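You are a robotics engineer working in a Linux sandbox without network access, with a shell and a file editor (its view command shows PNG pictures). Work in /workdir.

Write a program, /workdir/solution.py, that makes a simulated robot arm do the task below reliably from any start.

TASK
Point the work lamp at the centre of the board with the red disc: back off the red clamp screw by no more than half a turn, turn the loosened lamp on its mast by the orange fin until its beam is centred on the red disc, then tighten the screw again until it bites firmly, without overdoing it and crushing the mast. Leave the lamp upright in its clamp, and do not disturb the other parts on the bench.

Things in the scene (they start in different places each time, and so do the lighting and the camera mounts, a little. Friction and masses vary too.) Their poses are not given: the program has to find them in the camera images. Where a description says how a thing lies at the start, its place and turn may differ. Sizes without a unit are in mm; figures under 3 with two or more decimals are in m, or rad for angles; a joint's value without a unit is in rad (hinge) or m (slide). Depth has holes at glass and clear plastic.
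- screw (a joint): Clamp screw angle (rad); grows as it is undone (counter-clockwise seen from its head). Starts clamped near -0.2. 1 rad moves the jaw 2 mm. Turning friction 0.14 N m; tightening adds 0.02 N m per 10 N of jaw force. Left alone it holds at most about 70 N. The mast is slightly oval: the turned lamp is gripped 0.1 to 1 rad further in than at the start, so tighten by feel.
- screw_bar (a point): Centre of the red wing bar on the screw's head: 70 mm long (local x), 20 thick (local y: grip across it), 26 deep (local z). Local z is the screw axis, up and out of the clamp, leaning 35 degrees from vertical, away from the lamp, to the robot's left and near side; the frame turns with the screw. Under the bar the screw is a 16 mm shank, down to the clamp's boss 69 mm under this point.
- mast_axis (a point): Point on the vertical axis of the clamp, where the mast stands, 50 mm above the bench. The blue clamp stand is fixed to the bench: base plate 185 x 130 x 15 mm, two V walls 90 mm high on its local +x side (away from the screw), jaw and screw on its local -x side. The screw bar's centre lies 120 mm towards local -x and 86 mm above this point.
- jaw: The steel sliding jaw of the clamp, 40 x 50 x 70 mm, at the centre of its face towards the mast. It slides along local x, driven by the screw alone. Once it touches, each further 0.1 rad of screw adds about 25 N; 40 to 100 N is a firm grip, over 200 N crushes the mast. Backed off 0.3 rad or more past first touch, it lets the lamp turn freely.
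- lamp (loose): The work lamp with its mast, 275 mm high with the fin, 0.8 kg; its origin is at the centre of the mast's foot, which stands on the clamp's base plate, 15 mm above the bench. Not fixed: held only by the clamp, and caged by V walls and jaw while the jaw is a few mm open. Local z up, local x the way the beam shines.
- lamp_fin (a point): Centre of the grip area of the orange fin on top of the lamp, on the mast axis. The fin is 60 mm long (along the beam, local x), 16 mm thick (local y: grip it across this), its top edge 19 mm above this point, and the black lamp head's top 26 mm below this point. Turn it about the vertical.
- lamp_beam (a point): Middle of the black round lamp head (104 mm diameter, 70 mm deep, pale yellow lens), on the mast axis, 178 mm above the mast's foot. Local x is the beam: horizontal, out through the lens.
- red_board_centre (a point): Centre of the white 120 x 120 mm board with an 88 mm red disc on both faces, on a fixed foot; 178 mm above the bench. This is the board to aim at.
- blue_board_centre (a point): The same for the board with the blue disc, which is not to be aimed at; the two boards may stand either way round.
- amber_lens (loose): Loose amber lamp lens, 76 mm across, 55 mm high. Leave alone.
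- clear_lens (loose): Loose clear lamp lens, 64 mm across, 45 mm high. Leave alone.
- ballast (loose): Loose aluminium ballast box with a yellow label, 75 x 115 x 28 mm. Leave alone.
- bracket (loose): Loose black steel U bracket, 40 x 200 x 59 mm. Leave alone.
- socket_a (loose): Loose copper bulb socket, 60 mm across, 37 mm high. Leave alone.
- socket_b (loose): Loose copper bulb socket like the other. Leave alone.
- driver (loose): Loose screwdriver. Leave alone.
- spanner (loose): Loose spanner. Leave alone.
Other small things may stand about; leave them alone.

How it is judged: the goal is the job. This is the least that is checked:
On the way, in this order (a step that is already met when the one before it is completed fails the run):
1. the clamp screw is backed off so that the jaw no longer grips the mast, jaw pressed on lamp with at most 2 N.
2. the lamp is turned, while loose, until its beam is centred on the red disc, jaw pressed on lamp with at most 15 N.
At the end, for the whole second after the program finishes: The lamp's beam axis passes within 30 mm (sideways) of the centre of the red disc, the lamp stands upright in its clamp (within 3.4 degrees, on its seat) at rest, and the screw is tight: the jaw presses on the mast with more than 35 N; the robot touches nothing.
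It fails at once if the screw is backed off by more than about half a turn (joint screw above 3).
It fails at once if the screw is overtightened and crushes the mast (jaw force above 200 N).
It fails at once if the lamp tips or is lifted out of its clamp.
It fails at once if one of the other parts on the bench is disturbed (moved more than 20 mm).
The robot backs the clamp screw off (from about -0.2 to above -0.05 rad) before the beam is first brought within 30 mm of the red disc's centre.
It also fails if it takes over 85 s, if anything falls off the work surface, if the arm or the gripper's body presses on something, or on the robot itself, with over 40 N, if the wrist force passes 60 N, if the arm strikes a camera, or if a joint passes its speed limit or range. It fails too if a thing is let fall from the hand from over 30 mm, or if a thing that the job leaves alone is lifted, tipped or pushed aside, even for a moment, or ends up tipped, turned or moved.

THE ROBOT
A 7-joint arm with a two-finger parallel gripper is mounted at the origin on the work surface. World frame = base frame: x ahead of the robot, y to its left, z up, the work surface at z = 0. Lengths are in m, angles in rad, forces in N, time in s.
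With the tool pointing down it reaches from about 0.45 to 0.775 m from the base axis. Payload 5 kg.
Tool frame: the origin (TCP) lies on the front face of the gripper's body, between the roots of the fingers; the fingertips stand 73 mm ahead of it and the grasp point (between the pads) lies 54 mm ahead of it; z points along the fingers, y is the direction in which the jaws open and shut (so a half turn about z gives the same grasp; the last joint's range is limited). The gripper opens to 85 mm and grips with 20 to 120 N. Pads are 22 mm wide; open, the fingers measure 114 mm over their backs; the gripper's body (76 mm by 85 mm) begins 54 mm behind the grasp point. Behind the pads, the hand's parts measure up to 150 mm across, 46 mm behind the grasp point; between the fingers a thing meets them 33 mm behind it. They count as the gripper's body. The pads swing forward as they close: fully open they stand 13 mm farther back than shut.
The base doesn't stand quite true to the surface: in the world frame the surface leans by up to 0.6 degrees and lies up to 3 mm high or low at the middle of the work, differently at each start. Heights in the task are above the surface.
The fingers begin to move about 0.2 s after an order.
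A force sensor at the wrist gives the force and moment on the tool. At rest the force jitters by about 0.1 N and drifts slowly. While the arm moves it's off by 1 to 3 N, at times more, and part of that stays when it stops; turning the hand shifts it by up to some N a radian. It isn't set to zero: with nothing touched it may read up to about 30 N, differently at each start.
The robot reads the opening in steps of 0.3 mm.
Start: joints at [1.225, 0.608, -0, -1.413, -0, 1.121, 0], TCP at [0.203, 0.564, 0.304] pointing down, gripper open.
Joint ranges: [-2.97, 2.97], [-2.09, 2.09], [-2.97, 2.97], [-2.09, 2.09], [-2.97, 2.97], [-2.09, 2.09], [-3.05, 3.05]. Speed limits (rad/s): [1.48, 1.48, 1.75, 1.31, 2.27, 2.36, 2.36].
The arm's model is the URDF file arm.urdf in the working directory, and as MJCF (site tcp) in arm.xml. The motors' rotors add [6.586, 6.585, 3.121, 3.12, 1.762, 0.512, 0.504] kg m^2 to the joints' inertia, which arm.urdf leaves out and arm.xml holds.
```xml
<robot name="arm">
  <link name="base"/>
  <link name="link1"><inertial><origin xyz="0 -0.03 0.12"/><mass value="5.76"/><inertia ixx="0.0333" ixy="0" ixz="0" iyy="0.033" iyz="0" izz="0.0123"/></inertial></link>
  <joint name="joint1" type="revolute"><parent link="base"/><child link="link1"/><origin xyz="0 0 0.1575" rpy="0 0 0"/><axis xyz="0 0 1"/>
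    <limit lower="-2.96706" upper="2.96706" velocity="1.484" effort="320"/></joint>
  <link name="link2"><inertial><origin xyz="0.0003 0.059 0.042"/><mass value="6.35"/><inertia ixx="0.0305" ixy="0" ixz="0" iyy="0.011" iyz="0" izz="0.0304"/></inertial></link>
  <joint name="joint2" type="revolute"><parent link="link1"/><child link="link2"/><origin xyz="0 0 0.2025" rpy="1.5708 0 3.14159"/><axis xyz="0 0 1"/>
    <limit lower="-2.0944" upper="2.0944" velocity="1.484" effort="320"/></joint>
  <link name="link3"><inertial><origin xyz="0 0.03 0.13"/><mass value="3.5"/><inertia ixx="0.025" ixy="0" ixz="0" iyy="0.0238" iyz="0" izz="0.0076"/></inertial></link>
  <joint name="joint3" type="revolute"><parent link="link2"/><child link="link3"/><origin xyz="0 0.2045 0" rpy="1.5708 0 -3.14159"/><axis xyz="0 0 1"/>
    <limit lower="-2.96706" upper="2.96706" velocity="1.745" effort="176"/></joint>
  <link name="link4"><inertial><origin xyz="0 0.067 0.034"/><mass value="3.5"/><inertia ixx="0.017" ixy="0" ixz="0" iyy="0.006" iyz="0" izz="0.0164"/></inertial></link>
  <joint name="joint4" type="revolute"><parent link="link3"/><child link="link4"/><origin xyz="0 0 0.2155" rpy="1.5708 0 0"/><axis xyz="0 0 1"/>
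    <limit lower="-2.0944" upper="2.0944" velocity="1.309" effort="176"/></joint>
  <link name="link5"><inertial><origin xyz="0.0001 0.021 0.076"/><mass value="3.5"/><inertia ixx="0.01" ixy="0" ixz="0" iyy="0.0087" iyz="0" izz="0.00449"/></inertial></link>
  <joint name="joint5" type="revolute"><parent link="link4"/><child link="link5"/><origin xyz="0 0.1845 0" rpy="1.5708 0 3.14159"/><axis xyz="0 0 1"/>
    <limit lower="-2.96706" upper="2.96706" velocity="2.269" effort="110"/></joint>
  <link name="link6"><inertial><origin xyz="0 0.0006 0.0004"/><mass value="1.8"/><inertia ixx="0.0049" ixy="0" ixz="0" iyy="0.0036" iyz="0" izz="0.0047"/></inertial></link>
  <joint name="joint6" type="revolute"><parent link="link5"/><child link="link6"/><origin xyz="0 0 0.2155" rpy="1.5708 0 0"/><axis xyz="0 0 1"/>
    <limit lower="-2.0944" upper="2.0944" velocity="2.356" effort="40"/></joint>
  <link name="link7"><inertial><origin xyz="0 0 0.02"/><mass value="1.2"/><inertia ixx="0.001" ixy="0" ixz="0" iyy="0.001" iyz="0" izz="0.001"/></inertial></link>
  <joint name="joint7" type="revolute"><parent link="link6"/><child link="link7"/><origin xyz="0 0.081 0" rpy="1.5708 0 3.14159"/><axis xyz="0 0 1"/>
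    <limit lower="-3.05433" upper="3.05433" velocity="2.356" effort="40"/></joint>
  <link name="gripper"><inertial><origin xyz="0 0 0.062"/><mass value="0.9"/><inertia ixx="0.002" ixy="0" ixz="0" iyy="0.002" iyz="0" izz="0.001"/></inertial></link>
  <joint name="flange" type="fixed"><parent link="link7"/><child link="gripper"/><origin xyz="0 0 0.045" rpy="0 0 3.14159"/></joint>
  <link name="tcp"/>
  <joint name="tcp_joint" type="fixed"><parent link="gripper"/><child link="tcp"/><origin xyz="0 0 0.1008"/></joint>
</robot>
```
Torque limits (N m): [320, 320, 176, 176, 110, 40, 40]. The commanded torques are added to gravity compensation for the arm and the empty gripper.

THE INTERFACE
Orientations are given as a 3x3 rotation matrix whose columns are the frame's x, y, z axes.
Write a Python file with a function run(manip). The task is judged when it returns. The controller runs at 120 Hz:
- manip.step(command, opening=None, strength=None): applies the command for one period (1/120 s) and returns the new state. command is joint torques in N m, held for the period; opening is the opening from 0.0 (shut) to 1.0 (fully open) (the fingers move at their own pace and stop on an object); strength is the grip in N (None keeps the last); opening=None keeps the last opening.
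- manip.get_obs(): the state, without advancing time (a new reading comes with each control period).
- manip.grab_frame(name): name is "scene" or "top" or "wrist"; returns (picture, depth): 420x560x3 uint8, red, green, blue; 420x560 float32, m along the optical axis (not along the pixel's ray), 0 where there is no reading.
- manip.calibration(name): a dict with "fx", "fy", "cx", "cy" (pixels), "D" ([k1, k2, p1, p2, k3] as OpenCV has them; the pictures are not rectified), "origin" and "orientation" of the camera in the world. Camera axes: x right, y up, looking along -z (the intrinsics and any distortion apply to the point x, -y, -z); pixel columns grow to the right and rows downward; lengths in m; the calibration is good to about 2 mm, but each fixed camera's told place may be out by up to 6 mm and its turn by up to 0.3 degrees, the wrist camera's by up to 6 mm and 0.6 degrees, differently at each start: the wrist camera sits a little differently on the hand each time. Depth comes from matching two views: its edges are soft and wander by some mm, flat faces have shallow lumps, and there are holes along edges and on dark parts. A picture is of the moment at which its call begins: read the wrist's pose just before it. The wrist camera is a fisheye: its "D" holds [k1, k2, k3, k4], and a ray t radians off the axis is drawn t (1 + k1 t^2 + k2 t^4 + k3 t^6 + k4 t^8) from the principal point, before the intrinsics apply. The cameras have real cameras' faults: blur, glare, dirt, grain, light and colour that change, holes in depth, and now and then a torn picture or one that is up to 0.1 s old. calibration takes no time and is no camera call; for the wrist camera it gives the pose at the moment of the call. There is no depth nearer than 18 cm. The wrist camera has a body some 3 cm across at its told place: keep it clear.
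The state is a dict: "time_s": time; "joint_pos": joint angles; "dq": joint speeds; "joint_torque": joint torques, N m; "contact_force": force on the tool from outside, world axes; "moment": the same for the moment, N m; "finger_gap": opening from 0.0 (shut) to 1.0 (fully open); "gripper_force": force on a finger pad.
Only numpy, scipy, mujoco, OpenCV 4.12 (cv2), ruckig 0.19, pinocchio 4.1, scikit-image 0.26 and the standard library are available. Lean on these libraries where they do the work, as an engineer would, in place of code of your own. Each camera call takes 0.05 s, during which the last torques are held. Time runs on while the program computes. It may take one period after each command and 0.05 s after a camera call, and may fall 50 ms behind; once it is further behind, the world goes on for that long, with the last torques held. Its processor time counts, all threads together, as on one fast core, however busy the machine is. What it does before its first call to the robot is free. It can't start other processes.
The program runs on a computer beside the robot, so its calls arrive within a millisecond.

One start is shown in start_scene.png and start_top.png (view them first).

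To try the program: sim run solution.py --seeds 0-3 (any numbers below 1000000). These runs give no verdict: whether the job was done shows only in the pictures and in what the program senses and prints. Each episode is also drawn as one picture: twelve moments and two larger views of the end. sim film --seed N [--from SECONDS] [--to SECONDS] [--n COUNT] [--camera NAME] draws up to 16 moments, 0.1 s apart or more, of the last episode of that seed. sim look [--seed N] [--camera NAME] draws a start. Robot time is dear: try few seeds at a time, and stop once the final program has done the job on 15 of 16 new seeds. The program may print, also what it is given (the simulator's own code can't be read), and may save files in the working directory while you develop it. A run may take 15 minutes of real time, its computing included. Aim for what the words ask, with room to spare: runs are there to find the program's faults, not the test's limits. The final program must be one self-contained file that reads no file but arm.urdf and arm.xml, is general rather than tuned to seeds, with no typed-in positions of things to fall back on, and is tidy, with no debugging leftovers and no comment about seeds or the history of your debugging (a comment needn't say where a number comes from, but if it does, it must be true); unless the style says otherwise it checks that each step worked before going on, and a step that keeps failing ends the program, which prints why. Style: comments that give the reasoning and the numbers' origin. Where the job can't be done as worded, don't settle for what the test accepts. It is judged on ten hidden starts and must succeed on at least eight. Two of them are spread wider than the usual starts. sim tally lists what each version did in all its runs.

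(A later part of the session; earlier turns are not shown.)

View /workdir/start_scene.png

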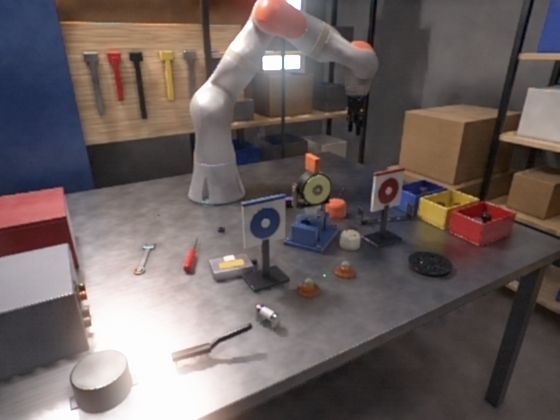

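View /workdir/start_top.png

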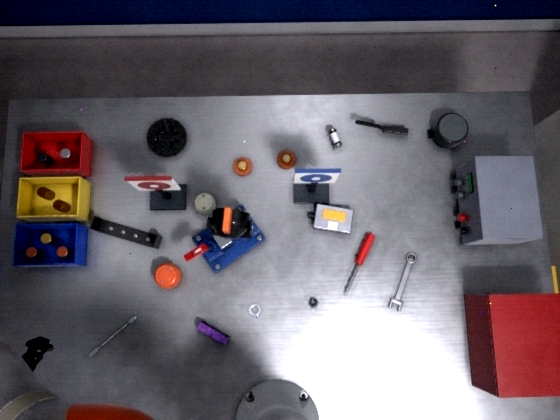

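```bash
cd /workdir; cat > solution.py <<'E'
"""Aim the work lamp at the red disc: back off the clamp screw, turn the lamp, tighten by feel.

Seeing   Depth from the top camera finds the parts whatever the lighting. The fin and the wing
         bar are then placed by fitting their known outlines to pictures from the wrist camera.
Moving   Free moves use a stiff joint servo. With the bar or the fin in the hand the arm is a
         soft spring, so the clamp decides where the axis of turning really is.
Feeling  The arm's joints have next to no dry friction, so the spring's torque about that axis
         is the load on the hand. The screw is tight when the load stands well above its friction.

Units are m, rad, N and s. Sizes of things are the task's unless marked as measured.
"""
import itertools
from collections import deque, namedtuple

import cv2
import mujoco
import numpy as np
from ruckig import ControlInterface, InputParameter, OutputParameter, Result, Ruckig
from scipy import linalg, ndimage
from scipy.interpolate import BPoly, CubicSpline
from scipy.optimize import least_squares
from scipy.spatial.transform import Rotation

DT = 1 / 120
UP = np.array([0.0, 0.0, 1.0])
HAND_DOWN = np.diag([1.0, -1.0, -1.0])

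# ---- The arm
SHOULDER_HEIGHT, UPPER_ARM, FOREARM = 0.36, 0.42, 0.40      # sums of the URDF's offsets
TCP_TO_GRASP = 0.054
WRIST_TO_GRASP = 0.081 + 0.045 + 0.1008 + TCP_TO_GRASP
JOINT_RANGE = np.array([2.967, 2.094, 2.967, 2.094, 2.967, 2.094, 3.054])
JOINT_SPEED = 0.65 * np.array([1.48, 1.48, 1.75, 1.31, 2.27, 2.36, 2.36])
JOINT_ACCELERATION = 2.5
VISCOUS = np.array([3.75, 3.65, 1.8, 1.75, 1.03, 0.43, 0.415])  # N m s, measured in free moves
FULL_OPENING = 0.085
READY_OPENING = 0.055   # 17 mm to spare on each side of the bar, and slimmer beside the lamp
CONTACT_LIMIT = 18.0    # N: the hand's own inertia reads up to 5 N, 40 N fails the job
# Balls (x, y, z, radius) round the hand, in tool axes from the grasp point.
HAND_BALLS = np.array(
    [(0, 0, 0, 0.020)]
    + [(0, side * y, z, r) for side in (-1, 1) for y, z, r in          # pads, links, knuckles
       [(0.035, 0.006, 0.014), (0.038, -0.014, 0.016), (0.045, -0.030, 0.020),
        (0.054, -0.048, 0.022), (0.035, -0.066, 0.028)]]
    + [(0, 0, -0.085, 0.045), (0, 0, -0.115, 0.045), (0, 0, -0.150, 0.045),      # body
       (0, 0, -0.195, 0.058), (0, 0, -0.240, 0.068), (0, 0, -WRIST_TO_GRASP, 0.075),  # wrist
       (0.0755, 0.0245, -0.125, 0.027)])    # camera: 3 cm across, up to 6 mm off its told place

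# ---- The things (heights above the bench)
FIN_HALF = np.array([0.030, 0.008, 0.0225])
FIN_HEIGHT = 0.2675             # middle of the fin, which runs from 245 to 290 mm
FIN_GRIP_HEIGHT = 0.277         # keeps the fingertips 13 mm above the lamp head
BEAM_HEIGHT = 0.193
BAR_HALF = np.array([0.035, 0.010, 0.013])
BAR_REACH, BAR_HEIGHT, SCREW_LEAN = 0.120, 0.136, np.radians(35)
BOARD_HEIGHT = 0.178
CLUTTER_HEIGHT = 0.070          # the tallest loose part is 59 mm high

# ---- The job
BACK_OFF = 0.85         # 0.2 to first touch, 0.3 more to free the lamp, the rest is margin
BITE = 0.15             # N m above friction: 75 N at 0.02 N m per 10 N
MOST_TIGHTENING = 2.3   # 0.65 back to first touch, up to 1 for the oval mast, 0.3 to bite, margin
AIM_TOLERANCE = 0.008   # before tightening; the job allows 30 mm
FINAL_TOLERANCE = 0.018
LAST_RESTART = 48.0     # s: a second round has to end within the 85 s allowed

Box = namedtuple("Box", "centre axes half")


class Failure(Exception):
    """A step of the job did not work; the text says why."""


def turn(axis, angle):
    """Rotation matrix, or a stack of them, about "x", "y" or "z"."""
    return Rotation.from_rotvec(np.multiply.outer(angle, np.eye(3)["xyz".index(axis)])).as_matrix()


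def wrap(angle):
    return (angle + np.pi) % (2 * np.pi) - np.pi


def bearing(vector):
    return np.arctan2(vector[..., 1], vector[..., 0])


def fin_box(place, yaw, bench=0.0):
    return Box(np.r_[place, bench + FIN_HEIGHT], turn("z", yaw), FIN_HALF)


def bar_box(mast, heading, angle, bench=0.0):
    """The wing bar. `angle` grows as the screw is undone; at 0 the bar points at the mast."""
    clamp = turn("z", heading)
    centre = np.r_[mast, bench] + clamp @ [-BAR_REACH, 0, BAR_HEIGHT]
    return Box(centre, clamp @ turn("y", -SCREW_LEAN) @ turn("z", angle), BAR_HALF)


class Scene:
    """What is known of the bench."""

    def __init__(self, mast, heading, yaw, boards):
        self.mast = mast            # x, y of the clamp's axis
        self.heading = heading      # of the clamp's local x
        self.yaw = yaw              # of the beam
        self.boards = boards        # two Boxes
        self.screw = 0.0
        self.bench = 0.0
        self.target = None          # x, y of the red disc

    def bar(self, angle=None):
        return bar_box(self.mast, self.heading, self.screw if angle is None else angle, self.bench)

    def obstacles(self, with_bar=True):
        lamp, clamp = turn("z", self.yaw), turn("z", self.heading)
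        beam = np.r_[self.mast, BEAM_HEIGHT]
        boxes = [Box(beam, lamp, np.array(half)) for half in      # three boxes make the round head
                 [(0.038, 0.052, 0.024), (0.038, 0.024, 0.052), (0.038, 0.041, 0.041)]]
        boxes += [
            Box(beam - 0.03 * UP, lamp, np.array([0.022, 0.072, 0.050])),       # yoke, measured
            fin_box(self.mast, self.yaw),
            Box(np.r_[self.mast, 0] + clamp @ [-0.02, 0, 0], clamp, np.array([0.075, 0.04, 0.10])),
            Box(np.zeros(3), np.eye(3), np.array([0.12, 0.12, 0.40])),          # the arm's own base
            *self.boards]
        return boxes + [self.bar()] * with_bar


# ------------------------------------------------------------------------------------- Seeing

class Picture:
    """The median of three frames, which outvotes a torn or stale one."""

    def __init__(self, manip, name):
        cal = manip.calibration(name)
        colours, depths = zip(*(manip.grab_frame(name) for _ in range(3)))
        self.colour = np.sort(colours, axis=0)[1].astype(np.float32)
        self.depth = np.sort(depths, axis=0)[1]
        # Orange and red stand out in red minus blue from the black head, the blue clamp and the
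        # grey bench alike, in dark pictures as in washed-out ones.
        self.warmth = self.colour[..., 0] - self.colour[..., 2]
        self.fisheye = name == "wrist"
        self.matrix = np.array([[cal["fx"], 0, cal["cx"]], [0, cal["fy"], cal["cy"]], [0, 0, 1]])
        self.distortion = np.array(cal["D"], float)
        self.origin = np.array(cal["origin"])
        self.axes = np.array(cal["orientation"]) @ np.diag([1.0, -1.0, -1.0])   # OpenCV's axes

    def project(self, points, mount=np.zeros(6)):
        """Pixels of world points; `mount` is the camera's shift and turn from its told pose."""
        local = ((points - self.origin) @ self.axes - mount[:3]) @ cv2.Rodrigues(mount[3:])[0]
        lens = cv2.fisheye if self.fisheye else cv2
        return lens.projectPoints(local.reshape(-1, 1, 3), np.zeros(3), np.zeros(3),
                                  self.matrix, self.distortion)[0][:, 0]

    def cloud(self):
        """World points and their colours, for a fixed camera."""
        rows, columns = np.nonzero(self.depth > 0)
        pixels = np.c_[columns, rows].astype(float)[:, None]
        flat = cv2.undistortPoints(pixels, self.matrix, self.distortion)[:, 0]
        rays = (np.c_[flat, np.ones(len(flat))] * self.depth[rows, columns, None]) @ self.axes.T
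        # Depth is scaled to put the bench in front of the arm at zero: heights pick the parts.
        points = self.origin + rays
        bench = (abs(points[:, 2]) < 0.04) & (np.hypot(points[:, 0] - 0.6, points[:, 1]) < 0.3)
        if not bench.any():
            raise Failure("a fixed camera gives no depth on the bench")
        scale = -self.origin[2] / np.median(rays[bench, 2])
        return self.origin + scale * rays, self.colour[rows, columns]

    def outline(self, box, mount=np.zeros(6)):
        """Corners of a box's outline in the picture, and the outward normal of each side."""
        signs = np.array(list(itertools.product((-1, 1), repeat=3)))
        pixels = self.project(box.centre + (signs * box.half) @ box.axes.T, mount)
        corners = pixels[cv2.convexHull(pixels.astype(np.float32), returnPoints=False)[:, 0]]
        sides = np.roll(corners, -1, axis=0) - corners
        return corners, sides[:, ::-1] * [1, -1] / np.linalg.norm(sides, axis=1)[:, None]

    def edge_steps(self, points, normals):
        """How much warmer the picture is just inside the points than just outside them."""
        inside, outside = (
            ndimage.map_coordinates(self.warmth, np.moveaxis(points + gap * normals, -1, 0)[::-1],
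                                    order=1, mode="nearest") for gap in (-1.0, 1.0))
        return inside - outside

    def find(self, boxes, search, mount=np.zeros(6)):
        """Pick the box whose outline, moved by up to `search` pixels, lies best on warm edges.

        Returns its index and the edge points, placed to a fraction of a pixel.
        """
        shifts = np.mgrid[-search:search + 1, -search:search + 1].reshape(2, -1).T
        best = (-np.inf,)
        for index, box in enumerate(boxes):
            corners, normals = self.outline(box, mount)
            ends = np.roll(corners, -1, axis=0)
            counts = (np.linalg.norm(ends - corners, axis=1) / 1.5).astype(int)
            points = np.vstack([np.linspace(a, b, n + 2)[1:-1]
                                for a, b, n in zip(corners, ends, counts)])
            normals = np.repeat(normals, counts, axis=0)
            # The root makes a whole faint outline count for more than one strong edge.
            steps = self.edge_steps(points[::2] + shifts[:, None], normals[::2])
            scores = np.sqrt(steps.clip(0)).mean(axis=1)
            if scores.max() > best[0]:
                best = scores.max(), index, points + shifts[scores.argmax()], normals
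        _, index, points, normals = best
        offsets = np.linspace(-3, 3, 25)
        steps = self.edge_steps(points + offsets[:, None, None] * normals, normals)
        peaks = steps.max(axis=0)
        clear = peaks > max(4.0, 0.35 * np.median(peaks))
        if clear.mean() < 0.6:
            raise Failure("the outline of the fin or the bar is too faint in the picture")
        weights = (steps - 0.6 * peaks).clip(0)[:, clear]
        along = offsets @ weights / weights.sum(axis=0)
        return index, points[clear] + along[:, None] * normals[clear]

    def misfit(self, box, edge, mount=np.zeros(6)):
        """Pixels by which edge points lie outside a box's outline."""
        corners, normals = self.outline(box, mount)
        return (edge @ normals.T - (corners * normals).sum(axis=1)).max(axis=1)


def robust_fit(residuals, start, scale):
    """Least squares on pixel residuals that ends by ignoring edges belonging to other things."""
    for loss in ("soft_l1", "cauchy"):
        fit = least_squares(residuals, start, x_scale=scale, loss=loss, f_scale=0.6,
                            ftol=1e-4, max_nfev=25)
        start = fit.x
    if np.median(abs(fit.fun)) > 0.9:
        raise Failure("the outline of the fin or the bar does not fit the picture")
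    return fit.x


def clusters(points):
    """Split points into groups that hang together when seen from above."""
    if not len(points):
        return []
    cells = ((points[:, :2] - points[:, :2].min(axis=0)) / 0.008).astype(int)
    grid = np.zeros(cells.max(axis=0) + 1, bool)
    grid[tuple(cells.T)] = True
    labels, count = ndimage.label(ndimage.binary_dilation(grid))
    return [points[labels[tuple(cells.T)] == label] for label in range(1, count + 1)]


def fit_line(points):
    """Middle, heading, length and thickness of a band of points seen from above.

    Soft depth edges trail stray points, so the line is refitted to those nearest it.
    """
    flat = near = points[:, :2]
    for _ in range(4):
        middle = np.median(near, axis=0)
        across, along = np.linalg.eigh(np.cov(near.T))[1].T
        offsets = (flat - middle) @ across
        spread = np.median(abs(offsets - np.median(offsets)))
        near = flat[abs(offsets - np.median(offsets)) < max(0.005, 2 * spread)]
    low, high = np.percentile((near - middle) @ along, [3, 97])
    centre = middle + along * (low + high) / 2 + across * np.median(offsets)
    return centre, bearing(along), high - low, 2 * spread


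def rough_scene(points):
    """Find the lamp, the boards and the wing bar by height and shape alone."""
    points = points[(points[:, 0] > 0.25) & (np.hypot(*points[:, :2].T) < 1.1)]
    flat, height = points[:, :2], points[:, 2]

    def head_under(ridge):
        near = np.linalg.norm(flat - np.median(ridge[:, :2], axis=0), axis=1) < 0.055
        return 0 if (height[near] > 0.33).sum() > 5 else (height[near] > 0.2).sum()

    # Only the fin stands higher than the boards (238 mm) and the lamp head (245 mm).
    ridges = [c for c in clusters(points[(height > 0.26) & (height < 0.32)])
              if len(c) > 10 and np.ptp(c[:, :2], axis=0).max() < 0.11 and head_under(c)]
    if not ridges:
        raise Failure("the lamp is not in the top camera's depth picture")
    mast, yaw, *_ = fit_line(max(ridges, key=head_under))
    distance = np.linalg.norm(flat - mast, axis=1)

    boards = []
    groups = clusters(points[(height > 0.17) & (height < 0.27) & (distance > 0.085)])
    for group in sorted((g for g in groups if len(g) > 30), key=len, reverse=True):
        centre, heading, length, thickness = fit_line(group)
        if 0.07 < length < 0.16 and thickness < 0.015 and np.percentile(group[:, 2], 95) > 0.205:
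            boards.append(Box(np.r_[centre, 0], turn("z", heading), np.array([0.068, 0.012, 0.25])))
    if len(boards) < 2:
        raise Failure("the two boards are not both in the top camera's depth picture")

    ring = points[(height > 0.10) & (height < 0.165) & (distance > 0.105) & (distance < 0.16)]
    ring = ring[box_distance(ring, boards[:2]) > 0.015]
    if len(ring) < 10:
        raise Failure("the wing bar is not in the top camera's depth picture")
    bar = max(clusters(ring), key=len)
    return Scene(mast, bearing(mast - np.median(bar[:, :2], axis=0)), yaw, boards[:2])


def fit_fin(picture, scene, yaws, search, mount=np.zeros(6)):
    """Place and heading of the fin in one picture."""
    index, edge = picture.find([fin_box(scene.mast, y, scene.bench) for y in yaws], search, mount)

    def residuals(x):   # x[3] is the growth of the outline by blur
        return np.r_[picture.misfit(fin_box(x[:2], x[2], scene.bench), edge, mount) - x[3], x[3]]

    x = robust_fit(residuals, np.r_[scene.mast, yaws[index], 0], [0.002, 0.002, 0.05, 1])
    return x[:2], x[2]


def fit_clamp(scene, fin_pictures, bar_picture):
    """Refine the scene from wrist pictures, and return the wrist camera's mounting error.

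    The fin pictures are taken half a turn of the hand apart, so the mounting error shows in
    them with opposite signs and can be told from the place of the mast.
    """
    half_turn = np.radians(np.arange(-90, 90, 6))
    fin_edges = []
    for picture in fin_pictures:
        index, edge = picture.find([fin_box(scene.mast, yaw) for yaw in half_turn], 18)
        fin_edges.append(edge)
    yaw = half_turn[index]
    index, bar_edge = bar_picture.find([scene.bar(angle) for angle in half_turn], 12)
    # The bench height, the mounting error and the blur's growth are held to their likely sizes.
    likely = np.r_[0.002, [0.003] * 3, [0.005] * 3, 1.0]

    def residuals(x):
        mast, (heading, screw, yaw, bench), mount, growth = x[:2], x[2:6], x[6:12], x[12]
        misfits = [picture.misfit(fin_box(mast, yaw, bench), edge, mount)
                   for picture, edge in zip(fin_pictures, fin_edges)]
        misfits.append(bar_picture.misfit(bar_box(mast, heading, screw, bench), bar_edge, mount))
        # Neighbouring edge points share their errors, so the priors are repeated to match.
        return np.r_[np.concatenate(misfits) - growth, np.tile(0.3 * x[5:] / likely, 6)]

    x = robust_fit(residuals, np.r_[scene.mast, scene.heading, half_turn[index], yaw, np.zeros(8)],
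                   np.r_[0.002, 0.002, 0.02, 0.05, 0.05, likely])
    scene.mast, (scene.heading, scene.screw, scene.yaw, scene.bench) = x[:2], x[2:6]
    return x[6:12]


def find_red_board(scene, clouds):
    """Index of the board with the red disc, from its colour in both fixed cameras."""
    lead = 0.0
    for points, colours in clouds:
        high = points[:, 2] > BOARD_HEIGHT - 0.06
        seen = [colours[high][box_distance(points[high], [board]) < 0.01] for board in scene.boards]
        if min(map(len, seen)) > 30:
            warmth = [(c[:, 0] - c[:, 2]).mean() / (c.mean() + 20) for c in seen]
            lead += warmth[0] - warmth[1]
    if abs(lead) < 0.08:
        raise Failure("cannot tell the red board from the blue one")
    return 0 if lead > 0 else 1


def lens_side(picture, scene, mount=np.zeros(6)):
    """+1 if the lens faces along scene.yaw, -1 if against it, 0 if this picture cannot tell."""
    beam = np.r_[scene.mast, BEAM_HEIGHT]
    lamp = turn("z", scene.yaw)
    sight = (picture.origin - beam) / np.linalg.norm(picture.origin - beam)
    facing = sight @ lamp[:, 0]
    if abs(facing) < 0.3:
        return 0
    # A ring on the end of the head that faces the camera: pale yellow lens or black back.
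    ring = turn("x", np.linspace(0, 2 * np.pi, 40)) @ [0.035 * np.sign(facing), 0.026, 0]
    ring = beam + ring @ lamp.T
    columns, rows = picture.project(ring, mount).round().astype(int).clip(0, [559, 419]).T
    unhidden = abs(picture.depth[rows, columns] - (ring - picture.origin) @ picture.axes[:, 2]) < 0.04
    if unhidden.mean() < 0.3:
        return 0
    red, green, blue = np.median(picture.colour[rows, columns][unhidden], axis=0)
    yellow = (min(red, green) - blue) / (green + 20)
    if yellow > 0.10:
        return np.sign(facing)
    return -np.sign(facing) if yellow < 0.04 and green < 0.8 * np.median(picture.colour) else 0


# ----------------------------------------------------------------------------------- Planning

def box_distance(points, boxes):
    """Distance from each point to the nearest box; zero inside."""
    return np.min([np.linalg.norm((abs((points - b.centre) @ b.axes) - b.half).clip(0), axis=-1)
                   for b in boxes], axis=0)


def joints_for(places, axes, swivel=0.0):
    """Elbow-up joint angles for a row of grasp poses with joint 3 at `swivel`; NaN out of reach.

    The closed form (the wrist is a ball joint) lets the planner try thousands of poses at once.
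    """
    places, axes = np.atleast_2d(places), np.reshape(axes, (-1, 3, 3))
    wrist = places - WRIST_TO_GRASP * axes[:, :, 2] - SHOULDER_HEIGHT * UP
    cosine = ((wrist ** 2).sum(axis=1) - UPPER_ARM ** 2 - FOREARM ** 2) / (2 * UPPER_ARM * FOREARM)
    bend = np.arccos(cosine.clip(-1, 1))
    ahead, aside = FOREARM * np.sin(bend) * [[np.cos(swivel)], [np.sin(swivel)]]
    reach = np.sqrt(((wrist[:, :2] ** 2).sum(axis=1) - aside ** 2).clip(0))
    shoulder = np.c_[
        bearing(wrist) - np.arctan2(aside, reach),
        np.arctan2(reach, wrist[:, 2]) - np.arctan2(ahead, UPPER_ARM + FOREARM * np.cos(bend)),
        np.full(len(wrist), swivel)]
    forearm = Rotation.from_euler("ZYZ", shoulder).as_matrix() @ turn("y", bend)
    hand = Rotation.from_matrix(forearm.transpose(0, 2, 1) @ axes @ turn("z", np.pi))
    joints = np.c_[shoulder, -bend, hand.as_euler("ZYZ")]
    joints[(cosine > 0.99) | (reach == 0)] = np.nan
    return joints


def in_range(joints, margin=0.05):
    """Which poses keep off the joints' limits, and off the straight wrist where joint 5 whirls."""
    return (abs(joints) < JOINT_RANGE - margin).all(axis=1) & (joints[:, 5] > 0.2)


def slide(place, axes, shift, swivel=0.0):
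    """Joint path that moves the hand along a straight line."""
    return joints_for(place + np.outer(np.linspace(0, 1, 6), shift), axes, swivel)


class Planner:
    """Chooses grips and paths that keep the hand clear of the scene."""

    MARGIN = 0.012      # about three times the error of the fitted scene
    EXIT_LENGTH = 0.07  # takes the fingertips past the end of the bar

    def __init__(self, arm, scene):
        self.arm, self.scene = arm, scene

    def clearance(self, joints, with_bar=True):
        places, axes = map(np.array, zip(*map(self.arm.pose, np.nan_to_num(joints))))
        balls = places[:, None] + HAND_BALLS[:, :3] @ axes.transpose(0, 2, 1)
        gaps = np.minimum(box_distance(balls, self.scene.obstacles(with_bar)),
                          balls[..., 2] - CLUTTER_HEIGHT)
        return (gaps - HAND_BALLS[:, 3]).min(axis=1)

    def transit(self, goal):
        """A joint-space curve to `goal`, arched over the scene by leaning the shoulder back."""
        start = self.arm.reference
        need = min(0.025, *self.clearance(np.array([start, goal]))) - 0.003
        lifts = [np.outer(pair, -np.eye(7)[1])
                 for pair in itertools.product((0, 0.2, 0.4, 0.7), repeat=2)]
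        detours = np.random.default_rng(0).normal(0, 0.25, (150, 2, 7)) - 0.3 * np.eye(7)[1]
        for bends in (lifts, detours):
            options = []
            for bend in bends:
                controls = np.linspace(start, goal, 4)
                controls[1:3] += bend
                path = BPoly(controls[:, None], [0, 1])(np.linspace(0, 1, 40))
                gaps = self.clearance(path)
                if gaps.min() > need and (abs(path) < JOINT_RANGE - 0.015).all():
                    length = np.linalg.norm(np.diff(path, axis=0), axis=1).sum()
                    options.append((length + 100 * (0.04 - gaps).clip(0).mean(), path))
            if options:
                return min(options, key=lambda option: option[0])[1]
        raise Failure("no clear way for the hand was found")

    def way_out(self, place, axes, swivel, margin):
        """A straight path that takes the open fingers off the bar, or None.

        Any direction in the plane of the pads will do as long as the palm draws away.
        """
        for slant in np.radians([0, 35, -35, 70, -70]):
            path = slide(place, axes, axes @ turn("y", slant) @ (-self.EXIT_LENGTH * UP), swivel)
            if (in_range(path, 4 * margin).all() and abs(np.diff(path, axis=0)).max() < 0.3
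                    and self.clearance(path, with_bar=False).min() > margin
                    and self.clearance(path[-1:])[0] > margin):
                return path
        return None

    def stroke(self, goal):
        """Plan one grip on the bar that turns the screw as far as it can towards `goal`.

        In line with the leaning screw, the wrist can come nearer to the shoulder than the elbow
        can fold (0.41 m). The pads lie just as flat on the bar with the hand tilted about their
        normal, so the least tilt that makes good progress is used.
        Returns the way in, the turning path and the screw angle at its end.
        """
        start = self.scene.screw
        angles = np.linspace(start, goal, int(abs(goal - start) / 0.08) + 4)
        bar = self.scene.bar(angles)
        best_score, best = -np.inf, None
        for tilt in np.radians(sorted(range(-55, 45, 5), key=abs)):
            # A tilted hand stands back so that the bar's corner stays 11 mm short of the palm.
            stand_back = max(0, BAR_HALF[0] * abs(np.sin(tilt)) + BAR_HALF[2] * np.cos(tilt) - 0.022)
            for swivel, flip in itertools.product((0, 0.5, -0.5), (0, np.pi)):
                cost = 1.2 * abs(tilt) + 0.1 * abs(swivel) + 0.02 * flip
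                axes = bar.axes @ turn("y", tilt) @ turn("z", flip) @ HAND_DOWN
                places = bar.centre - stand_back * axes[:, :, 2]
                path = joints_for(places, axes, swivel)

                def score(count):   # finishing saves a regrip, which is worth some tilt
                    if count < 4:
                        return -np.inf
                    return abs(angles[count - 1] - start) + 0.4 * (count == len(angles)) - cost

                smooth = np.r_[True, abs(np.diff(path, axis=0)).max(axis=1) < 0.25]
                count = np.cumprod(in_range(path) & smooth).sum()
                if score(count) <= best_score:
                    continue
                count = np.cumprod(self.clearance(path[:count], with_bar=False) > self.MARGIN).sum()
                if score(count) <= best_score:
                    continue
                exits = self.exits(places[:count], axes[:count], angles[:count], swivel)
                if score(len(exits)) > best_score:
                    best_score = score(len(exits))
                    best = exits[0][::-1], path[:len(exits)], angles[len(exits) - 1]
        if best is None:
            raise Failure("the wing bar cannot be gripped and turned within the arm's range")
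        return best

    def exits(self, places, axes, angles, swivel):
        """Ways out along a stroke, for as long as there is one: it may have to stop anywhere."""
        screw, found = self.scene.screw, []
        for place, frame, self.scene.screw in zip(places, axes, angles):
            path = self.way_out(place, frame, swivel, self.MARGIN)
            if path is None:
                break
            found.append(path)
        self.scene.screw = screw
        return found


# ------------------------------------------------------------------------------------- Moving

class Arm:
    """Torque control: stiff in free space, a soft spring while it turns something."""

    SERVO_RATE = 25.0       # rad/s, well below what 120 Hz can carry
    SOFT_SHIFT = 500.0      # N/m: a 3 mm error in the axis costs 1.5 N
    SOFT_LEAN = 6.0         # N m/rad: the pads can square the hand on the part
    FIRM_TWIST = 60.0       # N m/rad: lags 0.005 rad at the screw's full torque

    def __init__(self, manip):
        self.model = mujoco.MjModel.from_xml_path("arm.xml")
        self.model.opt.gravity[:] = 0       # the robot adds gravity compensation itself
        self.data = mujoco.MjData(self.model)
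        self.manip = manip
        self.state = manip.get_obs()
        self.reference = np.array(self.state["joint_pos"])
        self.opening, self.strength = FULL_OPENING, 20.0
        self.axis = None                    # (point, direction) of the turn while the arm is soft
        self.loads = deque([0.0], maxlen=24)    # 0.2 s of the spring's torque about that axis
        self.forces = deque([self.state["contact_force"]], maxlen=5)

    @property
    def time(self):
        return self.state["time_s"]

    @property
    def gap(self):
        return self.state["finger_gap"] * FULL_OPENING

    @property
    def load(self):
        return np.mean(self.loads)

    def pose(self, joints):
        """Grasp point and tool axes."""
        self.data.qpos[:] = joints
        mujoco.mj_kinematics(self.model, self.data)
        axes = self.data.site_xmat[0].reshape(3, 3).copy()
        return self.data.site_xpos[0] + TCP_TO_GRASP * axes[:, 2], axes

    def send(self, torque):
        self.state = self.manip.step(torque, self.opening / FULL_OPENING, self.strength)
        self.forces.append(self.state["contact_force"])

    def tick(self, speed=np.zeros(7), acceleration=np.zeros(7)):
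        """One control period towards self.reference."""
        model, data = self.model, self.data
        data.qpos[:], data.qvel[:] = self.state["joint_pos"], speed
        mujoco.mj_forward(model, data)
        mass = np.zeros((7, 7))
        mujoco.mj_fullM(model, mass, data.qM)
        error, slip = self.reference - self.state["joint_pos"], speed - self.state["dq"]
        pull = self.SERVO_RATE ** 2 * error + 1.8 * self.SERVO_RATE * slip
        feedback = mass @ pull if self.axis is None else self.spring(mass, error, slip, pull)
        self.send(mass @ acceleration + data.qfrc_bias + VISCOUS * speed + feedback)

    def spring(self, mass, error, slip, pull):
        """Joint torques of a damped spring at the axis; only the elbow's swivel stays stiff."""
        point, direction = self.axis
        jacobian = np.zeros((6, 7))
        mujoco.mj_jac(self.model, self.data, jacobian[:3], jacobian[3:], point,
                      self.model.site_bodyid[0])
        inertia = np.linalg.inv(jacobian @ np.linalg.solve(mass, jacobian.T))
        twist = (self.FIRM_TWIST - self.SOFT_LEAN) * np.outer(direction, direction)
        stiffness = linalg.block_diag(self.SOFT_SHIFT * np.eye(3), self.SOFT_LEAN * np.eye(3) + twist)
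        squares, modes = linalg.eigh(stiffness, inertia)
        damping = inertia @ modes * (1.6 * np.sqrt(squares)) @ modes.T @ inertia    # 0.8 of critical
        wrench = stiffness @ jacobian @ error + damping @ jacobian @ slip
        self.loads.append(wrench[3:] @ direction)
        return jacobian.T @ (wrench - inertia @ jacobian @ pull) + mass @ pull

    def hold(self, seconds):
        for _ in range(round(seconds / DT)):
            self.tick()

    def rest(self):
        """Settle, then leave zero torque standing, so the arm stays put while the program thinks."""
        self.hold(0.15)
        self.send(np.zeros(7))

    def follow(self, path, duration=0.0, until=None):
        """Run along a joint path, no faster than its length in `duration`.

        Brakes early once until(share of the path) is true. Returns the share covered.
        """
        shares = np.linspace(0, 1, len(path))
        curve = CubicSpline(shares, path)
        slope = abs(curve(shares, 1)).max(axis=0) + 1e-6
        bend = abs(curve(shares, 2)).max() + 1e-6
        order, step, timer = InputParameter(1), OutputParameter(1), Ruckig(1, DT)
        order.target_position = [1.0]
        order.max_velocity = [min(*(JOINT_SPEED / slope), np.sqrt(JOINT_ACCELERATION / bend),
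                                  1 / max(duration, 0.1))]
        order.max_acceleration = [JOINT_ACCELERATION / slope.max()]
        order.max_jerk = [6 * JOINT_ACCELERATION / slope.max()]
        self.send(np.zeros(7))      # a fresh reading after the planning
        untouched = np.mean(self.forces, axis=0)
        result, trouble = Result.Working, None
        while result == Result.Working:
            result = timer.update(order, step)
            step.pass_to_input(order)
            share, rate = min(step.new_position[0], 1.0), step.new_velocity[0]
            self.reference = curve(share)
            self.tick(curve(share, 1) * rate,
                      curve(share, 2) * rate ** 2 + curve(share, 1) * step.new_acceleration[0])
            if np.linalg.norm(np.mean(self.forces, axis=0) - untouched) > CONTACT_LIMIT:
                trouble = "the hand ran into something"
            near_limit = self.axis is not None and (
                (abs(self.state["joint_pos"]) > JOINT_RANGE - 0.025)
                & (self.state["joint_pos"] * curve(share, 1) > 0)).any()
            if trouble or near_limit or (until and until(share)):
                order.control_interface = ControlInterface.Velocity
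        if trouble:
            raise Failure(trouble)
        return share

    def grip(self, point, direction, thickness, strength):
        """Go soft about an axis and close on a part; True if the gap is the part's thickness."""
        self.hold(0.1)
        self.axis = point, direction
        # The last few mm are closed slowly and weakly, to give the arm time to centre itself.
        for self.opening in np.linspace(thickness + 0.014, thickness - 0.006, 90):
            self.tick()
        self.opening = 0.0
        self.hold(0.3)
        self.strength = strength
        self.hold(0.4)
        return abs(self.gap - thickness) < 0.004

    def release(self):
        """Open where the part has led the hand, and go stiff again."""
        self.reference = np.array(self.state["joint_pos"])
        self.opening, self.strength = READY_OPENING, 20.0
        deadline = self.time + 2.0
        while self.gap < READY_OPENING - 0.006:
            if self.time > deadline:
                raise Failure("the fingers do not open")
            self.tick()
        self.axis = None
        self.reference = np.array(self.state["joint_pos"])
        self.rest()


# ------------------------------------------------------------------------------------ The job

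def persist(step, tries=3):
    """Run a step, repeating it if it fails; the last failure ends the job."""
    for left in reversed(range(tries)):
        try:
            return step()
        except Failure as why:
            if not left:
                raise
            print(f"Trying again: {why}.")


class Job:
    VIEW_HEIGHT = 0.47      # of the wrist camera: the fingertips pass 45 mm over the fin

    def __init__(self, manip):
        self.manip, self.arm = manip, Arm(manip)
        self.arm.opening = READY_OPENING
        place, axes = self.arm.pose(self.arm.reference)
        self.camera_offset = axes.T @ (manip.calibration("wrist")["origin"] - place)
        self.mount = np.zeros(6)
        self.scene = self.planner = None

    def picture(self, name):
        self.arm.rest()
        return Picture(self.manip, name)

    def go(self, joints):
        self.arm.rest()
        self.arm.follow(self.planner.transit(joints))

    def look_down(self, spot, yaws):
        """Take a wrist picture from above a spot, with the hand at the handiest of the yaws."""
        axes = turn("z", np.array(yaws)) @ HAND_DOWN
        # At the edges of the arm's reach the camera gets as near to the spot as it can.
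        for scale in (1, 0.97, 1.05, 0.94, 1.1, 0.9, 1.2, 1.4):
            poses = joints_for(np.r_[scale * spot, self.VIEW_HEIGHT] - axes @ self.camera_offset, axes)
            poses = poses[in_range(poses)]
            if len(poses):
                self.go(min(poses, key=lambda q: np.linalg.norm(q - self.arm.reference)))
                return self.picture("wrist")
        raise Failure("the lamp is out of the arm's reach")

    def survey(self):
        top, side = self.picture("top"), self.picture("scene")
        clouds = top.cloud(), side.cloud()
        scene = self.scene = rough_scene(clouds[0][0])
        self.planner = Planner(self.arm, scene)
        red = scene.boards[find_red_board(scene, clouds)]
        rough_mast = scene.mast

        left, right = bearing(scene.mast) + np.pi / 2, bearing(scene.mast) - np.pi / 2
        fin_pictures = [self.look_down(scene.mast, [yaw]) for yaw in (left, right)]
        bar_picture = self.look_down(scene.bar().centre[:2], [right])
        self.mount = fit_clamp(scene, fin_pictures, bar_picture)

        # The top camera's calibration error moves the mast and the boards alike, so it drops out.
        shift = np.r_[scene.mast - rough_mast, 0]
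        scene.boards = [board._replace(centre=board.centre + shift) for board in scene.boards]
        scene.target = (red.centre + shift)[:2]

        lens = lens_side(side, scene)
        if not lens:    # the head is side-on to the scene camera, or a board hides it
            along = turn("z", scene.yaw)[:2, 0]
            spot = scene.mast - 0.2 * along * np.sign(along @ scene.mast)
            lens = lens_side(self.look_down(spot, [left, right]), scene, self.mount)
        if not lens:
            raise Failure("cannot see which end of the lamp head has the lens")
        if lens < 0:
            scene.yaw = wrap(scene.yaw + np.pi)

    def check_lamp(self):
        """Look at the fin from above. Returns its place and how far the beam misses the disc."""
        scene = self.scene
        picture = self.look_down(scene.mast, np.radians(np.arange(-180, 180, 15)))
        yaws = scene.yaw + np.radians(np.arange(-84, 85, 6))
        place, scene.yaw = fit_fin(picture, scene, yaws, 12, self.mount)
        sight = scene.target - place
        return place, np.linalg.norm(sight) * abs(wrap(bearing(sight) - scene.yaw))

    def check_bar(self):
        """Look at the wing bar again and take its angle from the picture."""
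        scene = self.scene
        picture = self.look_down(scene.bar().centre[:2], np.radians(np.arange(-180, 180, 15)))
        angles = scene.screw + np.radians(np.arange(-60, 61, 2))
        scene.screw = angles[picture.find([scene.bar(a) for a in angles], 4, self.mount)[0]]

    def leave_bar(self):
        arm = self.arm
        arm.release()
        path = self.planner.way_out(*arm.pose(arm.reference), arm.reference[2], 0.004)
        if path is None:
            raise Failure("no clear way off the wing bar was found")
        arm.follow(path, 0.4)

    def turn_screw(self, goal, speed, done):
        """Turn the screw towards `goal`, regripping as needed, until done(angle) or the goal."""
        arm, scene = self.arm, self.scene
        misses = 0
        while abs(goal - scene.screw) > 0.05:
            if arm.time > 78:
                raise Failure("time ran out while turning the screw")
            arm.rest()
            way_in, path, end = self.planner.stroke(goal)
            self.go(way_in[0])
            arm.follow(way_in, 0.6)
            bar, start = scene.bar(), scene.screw
            # 60 N on pads 22 mm wide holds twice the torque that would crush the mast.
            if not arm.grip(bar.centre, bar.axes[:, 2], 2 * BAR_HALF[1], 60.0):
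                gap, misses = arm.gap, misses + 1
                self.leave_bar()
                if misses == 3:
                    raise Failure(f"the fingers keep closing to {1000 * gap:.0f} mm on the wing bar")
                self.check_bar()
                continue
            finished = []

            def watch(share):
                if not finished and done(start + share * (end - start), abs(share * (end - start))):
                    finished.append(arm.load)
                return bool(finished)

            share = arm.follow(path, abs(end - start) / speed, watch)
            scene.screw = start + share * (end - start)
            arm.hold(0.1)
            slipped = abs(arm.gap - 2 * BAR_HALF[1]) > 0.004
            self.leave_bar()
            if slipped:
                raise Failure("the wing bar slipped in the fingers")
            if finished:
                return finished[0]
        return None

    def loosen(self):
        """Back the screw off, and return its friction as felt once the jaw has let go."""
        arm, start, free_loads = self.arm, self.scene.screw, []

        def jammed(angle, travel):
            if 0.4 < angle - start < BACK_OFF - 0.05 and travel > 0.1:
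                free_loads.append(arm.load)
            return abs(arm.load) > 0.6      # four times the stated friction

        if self.turn_screw(start + BACK_OFF, 0.5, jammed) is not None:
            raise Failure("the screw is too stiff to back off")
        friction = np.median(free_loads) if free_loads else 0.0
        if friction < 0.05:
            raise Failure("the screw did not turn with the hand")
        print(f"Backed off {self.scene.screw - start:.2f} rad; friction {friction:.3f} N m.")
        return friction

    def turn_lamp(self, place):
        """Grip the fin, which stands at `place`, and turn the beam on to the red disc."""
        arm, scene = self.arm, self.scene
        swing = wrap(bearing(scene.target - place) - scene.yaw)
        point = np.r_[place, scene.bench + FIN_GRIP_HEIGHT]
        lift = 0.05 * UP    # puts the fingertips 18 mm over the fin
        options = []
        for flip in (0, np.pi):
            axes = turn("z", scene.yaw + flip + np.linspace(0, swing, 30)) @ HAND_DOWN
            way_in, path = slide(point + lift, axes[0], -lift), joints_for(point, axes)
            if in_range(np.vstack([way_in, path])).all() and abs(np.diff(path, axis=0)).max() < 0.3:
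                options.append((way_in, path))
        if not options:
            raise Failure("the fin cannot be gripped and turned within the arm's range")
        way_in, path = min(options, key=lambda o: np.linalg.norm(o[0][0] - arm.reference))
        self.go(way_in[0])
        arm.follow(way_in, 0.5)
        share = 0.0
        gripped = arm.grip(point, UP, 2 * FIN_HALF[1], 40.0)
        if gripped:
            share = arm.follow(path, abs(swing) / 0.7, lambda _: abs(arm.load) > 0.5)
            scene.yaw += share * swing
            arm.hold(0.3)
        arm.release()
        arm.follow(slide(*arm.pose(arm.reference), lift, arm.reference[2]), 0.4)
        if gripped and share < 0.99:
            raise Failure("the lamp does not turn freely")

    def aim(self):
        place, miss = persist(self.check_lamp)
        for _ in range(3):
            self.turn_lamp(place)
            place, miss = persist(self.check_lamp)
            print(f"Lamp turned; the beam misses the disc's centre by {1000 * miss:.1f} mm.")
            if miss < AIM_TOLERANCE:
                return
        if miss > FINAL_TOLERANCE:
            raise Failure("the lamp does not stay where it is turned")

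    def tighten(self, friction):
        arm, start = self.arm, self.scene.screw

        def bites(angle, travel):
            return travel > 0.05 and -arm.load > friction + BITE

        # At 0.3 rad/s the jaw gains about 15 N between the bite and the hand's standing still.
        load = self.turn_screw(start - MOST_TIGHTENING, 0.3, bites)
        if load is None:
            raise Failure("the screw never bit")
        print(f"Tightened {start - self.scene.screw:.2f} rad, to {-load:.3f} N m.")

    def do(self):
        persist(self.survey)
        while True:
            friction = self.loosen()
            self.aim()
            self.tighten(friction)
            place, miss = persist(self.check_lamp)
            lean = np.degrees(np.linalg.norm(place - self.scene.mast) / 0.275)
            verdict = f"the beam misses by {1000 * miss:.1f} mm, the lamp leans {lean:.1f} degrees"
            if miss < FINAL_TOLERANCE and lean < 2.5:
                print(f"Done at {self.arm.time:.1f} s: {verdict}.")
                return
            if self.arm.time > LAST_RESTART:
                raise Failure(f"after tightening {verdict}")
            print(f"Starting over: after tightening {verdict}.")


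def run(manip):
    job = Job(manip)
    try:
        job.do()
    except Failure as why:
        print(f"Stopped: {why}.")
    job.arm.rest()
E
cat > t1.py <<'E'
import pickle,glob,time,numpy as np,cv2
from solution import *
np.set_printoptions(precision=4,suppress=True,linewidth=170)
class Fake:
    def __init__(s,cal,fr): s.cal=cal; s.fr=list(fr)
    def calibration(s,n): return s.cal
    def grab_frame(s,n): return s.fr.pop()
def load(f):
    d=pickle.load(open(f,'rb'))
    if 'data/w' in f: return [Picture(Fake(cal,F),c) for c,cal,F in d['fr']]
    return [Picture(Fake([x for x in d['fr'] if x[0]==c][0][1],[x[2:] for x in d['fr'] if x[0]==c]),c) for c in('top','scene')]
if __name__=='__main__':
  for f in sorted(glob.glob('data/[ghw]*')):
    P=load(f);t=time.process_time()
    try:
        cl=[p.cloud() for p in P[:2]]; s=rough_scene(cl[0][0]); r=find_red_board(s,cl); t=time.process_time()-t
        m,y=fit_fin(P[0],s,np.radians(np.arange(-90,90,6)),5); dm=m-s.mast; s.yaw=y
        o=[]
        for b in s.boards:
            p=cl[1][0]; p=p[(p[:,2]>.13)&(p[:,2]<.23)]; p=p[box_distance(p,[b])<.03]; o.append(((fit_line(p)[0]-b.centre[:2])*1000).round())
        print(f[5:14],s.mast,(dm*1e3).round(1),np.degrees([s.heading,y]).round(),s.boards[r].centre[:2],lens_side(P[1],s),*o,round(t,2))
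        if len(P)>2:
            t=time.process_time(); mo=fit_clamp(s,P[2:4],P[3]); print('   ',s.mast,np.degrees([s.heading,s.screw,s.yaw]),s.bench,mo,time.process_time()-t)
    except Failure as e: print(f,e)
E
python3 t1.py
```

```text
g0_522063 [ 0.6266 -0.0491] [0.2 3.9] [-75. -28.] [ 0.6624 -0.3193] 1.0 [ 1. -7.] [-3.  1.] 0.35
g1_606722 [ 0.6177 -0.0071] [ 0.8 -0.6] [-29.  18.] [ 0.6213 -0.2568] 1.0 [10. -4.] [ 8. -2.] 0.38
g2_445103 [0.6565 0.0442] [2.3 1. ] [-56.  -5.] [0.6862 0.2743] 1.0 [ 17. -17.] [ 13. -17.] 0.32
g3_500305 [ 0.6466 -0.0923] [-1.   2.1] [-87. -31.] [ 0.6036 -0.2722] 1.0 [-17.  10.] [-20.  -4.] 0.3
g4_729981 [0.6269 0.0157] [1.7 2.4] [-70. -22.] [0.7185 0.2907] 1.0 [ 8. -7.] [ 8. -4.] 0.36
g5_814843 [ 0.7053 -0.0176] [1.2 1.2] [-61. -13.] [0.6225 0.3002] 1.0 [-5.  9.] [-0. -1.] 0.35
h_1108566 [0.509  0.0988] [2.6 0.7] [-28.  29.] [ 0.6639 -0.204 ] 1.0 [-8. -6.] [-9. -6.] 0.32
h_1323917 [ 0.6148 -0.0069] [4.2 2.1] [-76. -21.] [0.6946 0.2374] 1.0 [ 9. -5.] [10. -8.] 0.35
h_1448017 [ 0.5426 -0.0872] [-1.5 -1.9] [-58. -10.] [ 0.6365 -0.3475] 1.0 [ 11. -12.] [12. -7.] 0.32
h_2381836 [0.4972 0.0345] [ 3.5 -0.2] [-61. -12.] [0.7451 0.1437] 1.0 [ 12. -18.] [ 14. -13.] 0.33
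h_4943740 [0.6672 0.056 ] [ 1.9 -1.6] [-83. -28.] [0.6793 0.3645] 1.0 [-4. -4.] [-5. -6.] 0.3
h_5637097 [ 0.5613 -0.0004] [ 2.5 -1.4] [-35.  14.] [0.6404 0.1945] 1.0 [6. 3.] [2. 0.] 0.29
h_5655667 [ 0.5406 -0.0522] [ 1.4 -0.7] [-72. -21.] [0.7325 0.1119] 1.0 [-1.  9.] [-2.  3.] 0.34
h_5711997 [ 0.4733 -0.0207] [-1.5  1.4] [-71. -23.] [0.6983 0.1978] 1.0 [ 18. -13.] [20. -7.] 0.29
h_5842113 [ 0.5467 -0.0164] [2.9 1.4] [-44.  12.] [ 0.6302 -0.2979] 1.0 [ 3. -9.] [  2. -10.] 0.32
h_6277856 [0.6235 0.062 ] [0.8 0.7] [-61. -11.] [ 0.5991 -0.246 ] 1.0 [ 16. -17.] [ 16. -10.] 0.31
h_6284283 [ 0.5762 -0.0839] [ 3.9 -1.7] [-72. -26.] [ 0.7281 -0.2073] 1.0 [ -1. -11.] [-1. -7.] 0.33
h_6300264 [0.6038 0.0537] [3.2 1.2] [-76. -28.] [ 0.6461 -0.2389] 1.0 [-10.  -8.] [-15.  -2.] 0.34
h_6677166 [ 0.4674 -0.1073] [ 1.4 -1.3] [-81. -25.] [ 0.6761 -0.1707] 1.0 [ 16. -10.] [14. -8.] 0.33
h_6715994 [0.5489 0.0017] [3.9 1.6] [-43.   8.] [ 0.7409 -0.2475] 1.0 [  8. -11.] [ 15. -15.] 0.34
h_7099486 [ 0.4893 -0.0002] [-2.6 -1.3] [-56.   1.] [0.7137 0.1572] 1.0 [ 8. -1.] [5. 7.] 0.34
h_7243439 [ 0.6787 -0.0014] [1.  0.2] [-69. -11.] [ 0.6715 -0.2114] 1.0 [11.  7.] [ 9. -4.] 0.33
h_7335550 [ 0.5584 -0.0442] [-1.  2.] [-61.  -7.] [ 0.6454 -0.3005] 1.0 [ 4. -0.] [4. 4.] 0.32
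h_7582614 [ 0.615  -0.0433] [-2.4 -1.3] [-68. -14.] [ 0.7008 -0.2147] 1.0 [6. 1.] [4. 1.] 0.31
h_8979792 [0.6571 0.0461] [-1.5  1.9] [-63. -11.] [ 0.6212 -0.2563] 1.0 [ 18. -19.] [14. -9.] 0.32
h_9137558 [0.6932 0.0589] [-2.2  0.7] [-51.   5.] [0.6282 0.328 ] 1.0 [ 0. 12.] [0. 5.] 0.32
w1088.pkl [0.6569 0.0455] [-1.6  2.6] [-63. -11.] [ 0.6205 -0.2558] 1.0 [ 18. -18.] [14. -9.] 0.34
    [0.6557 0.0441] [-60.4321  -8.7    -13.1739] 0.0013566749649284392 [-0.0001  0.0004  0.0057  0.0018  0.0017  0.0005] 0.38218057099999925
w467.pkl [0.509  0.0988] [1.8 0.1] [-28.  28.] [ 0.6638 -0.2051] 1.0 [-8. -5.] [-8. -4.] 0.36
    [0.5015 0.0945] [-27.3223 -12.687   28.5136] -5.8625520426234636e-06 [-0.0027 -0.0002 -0.0001 -0.003  -0.0016 -0.0005] 0.3525738959999991
w897.pkl [0.6928 0.0593] [4.1 0.8] [-51.   5.] [0.6288 0.3287] 1.0 [-1. 11.] [1. 4.] 0.35
    [0.6982 0.0577] [-51.3893  -7.4281   3.9494] -0.001130768604783657 [ 0.0016  0.0012 -0.0024  0.0051 -0.0004 -0.0001] 0.40148854299999925
```

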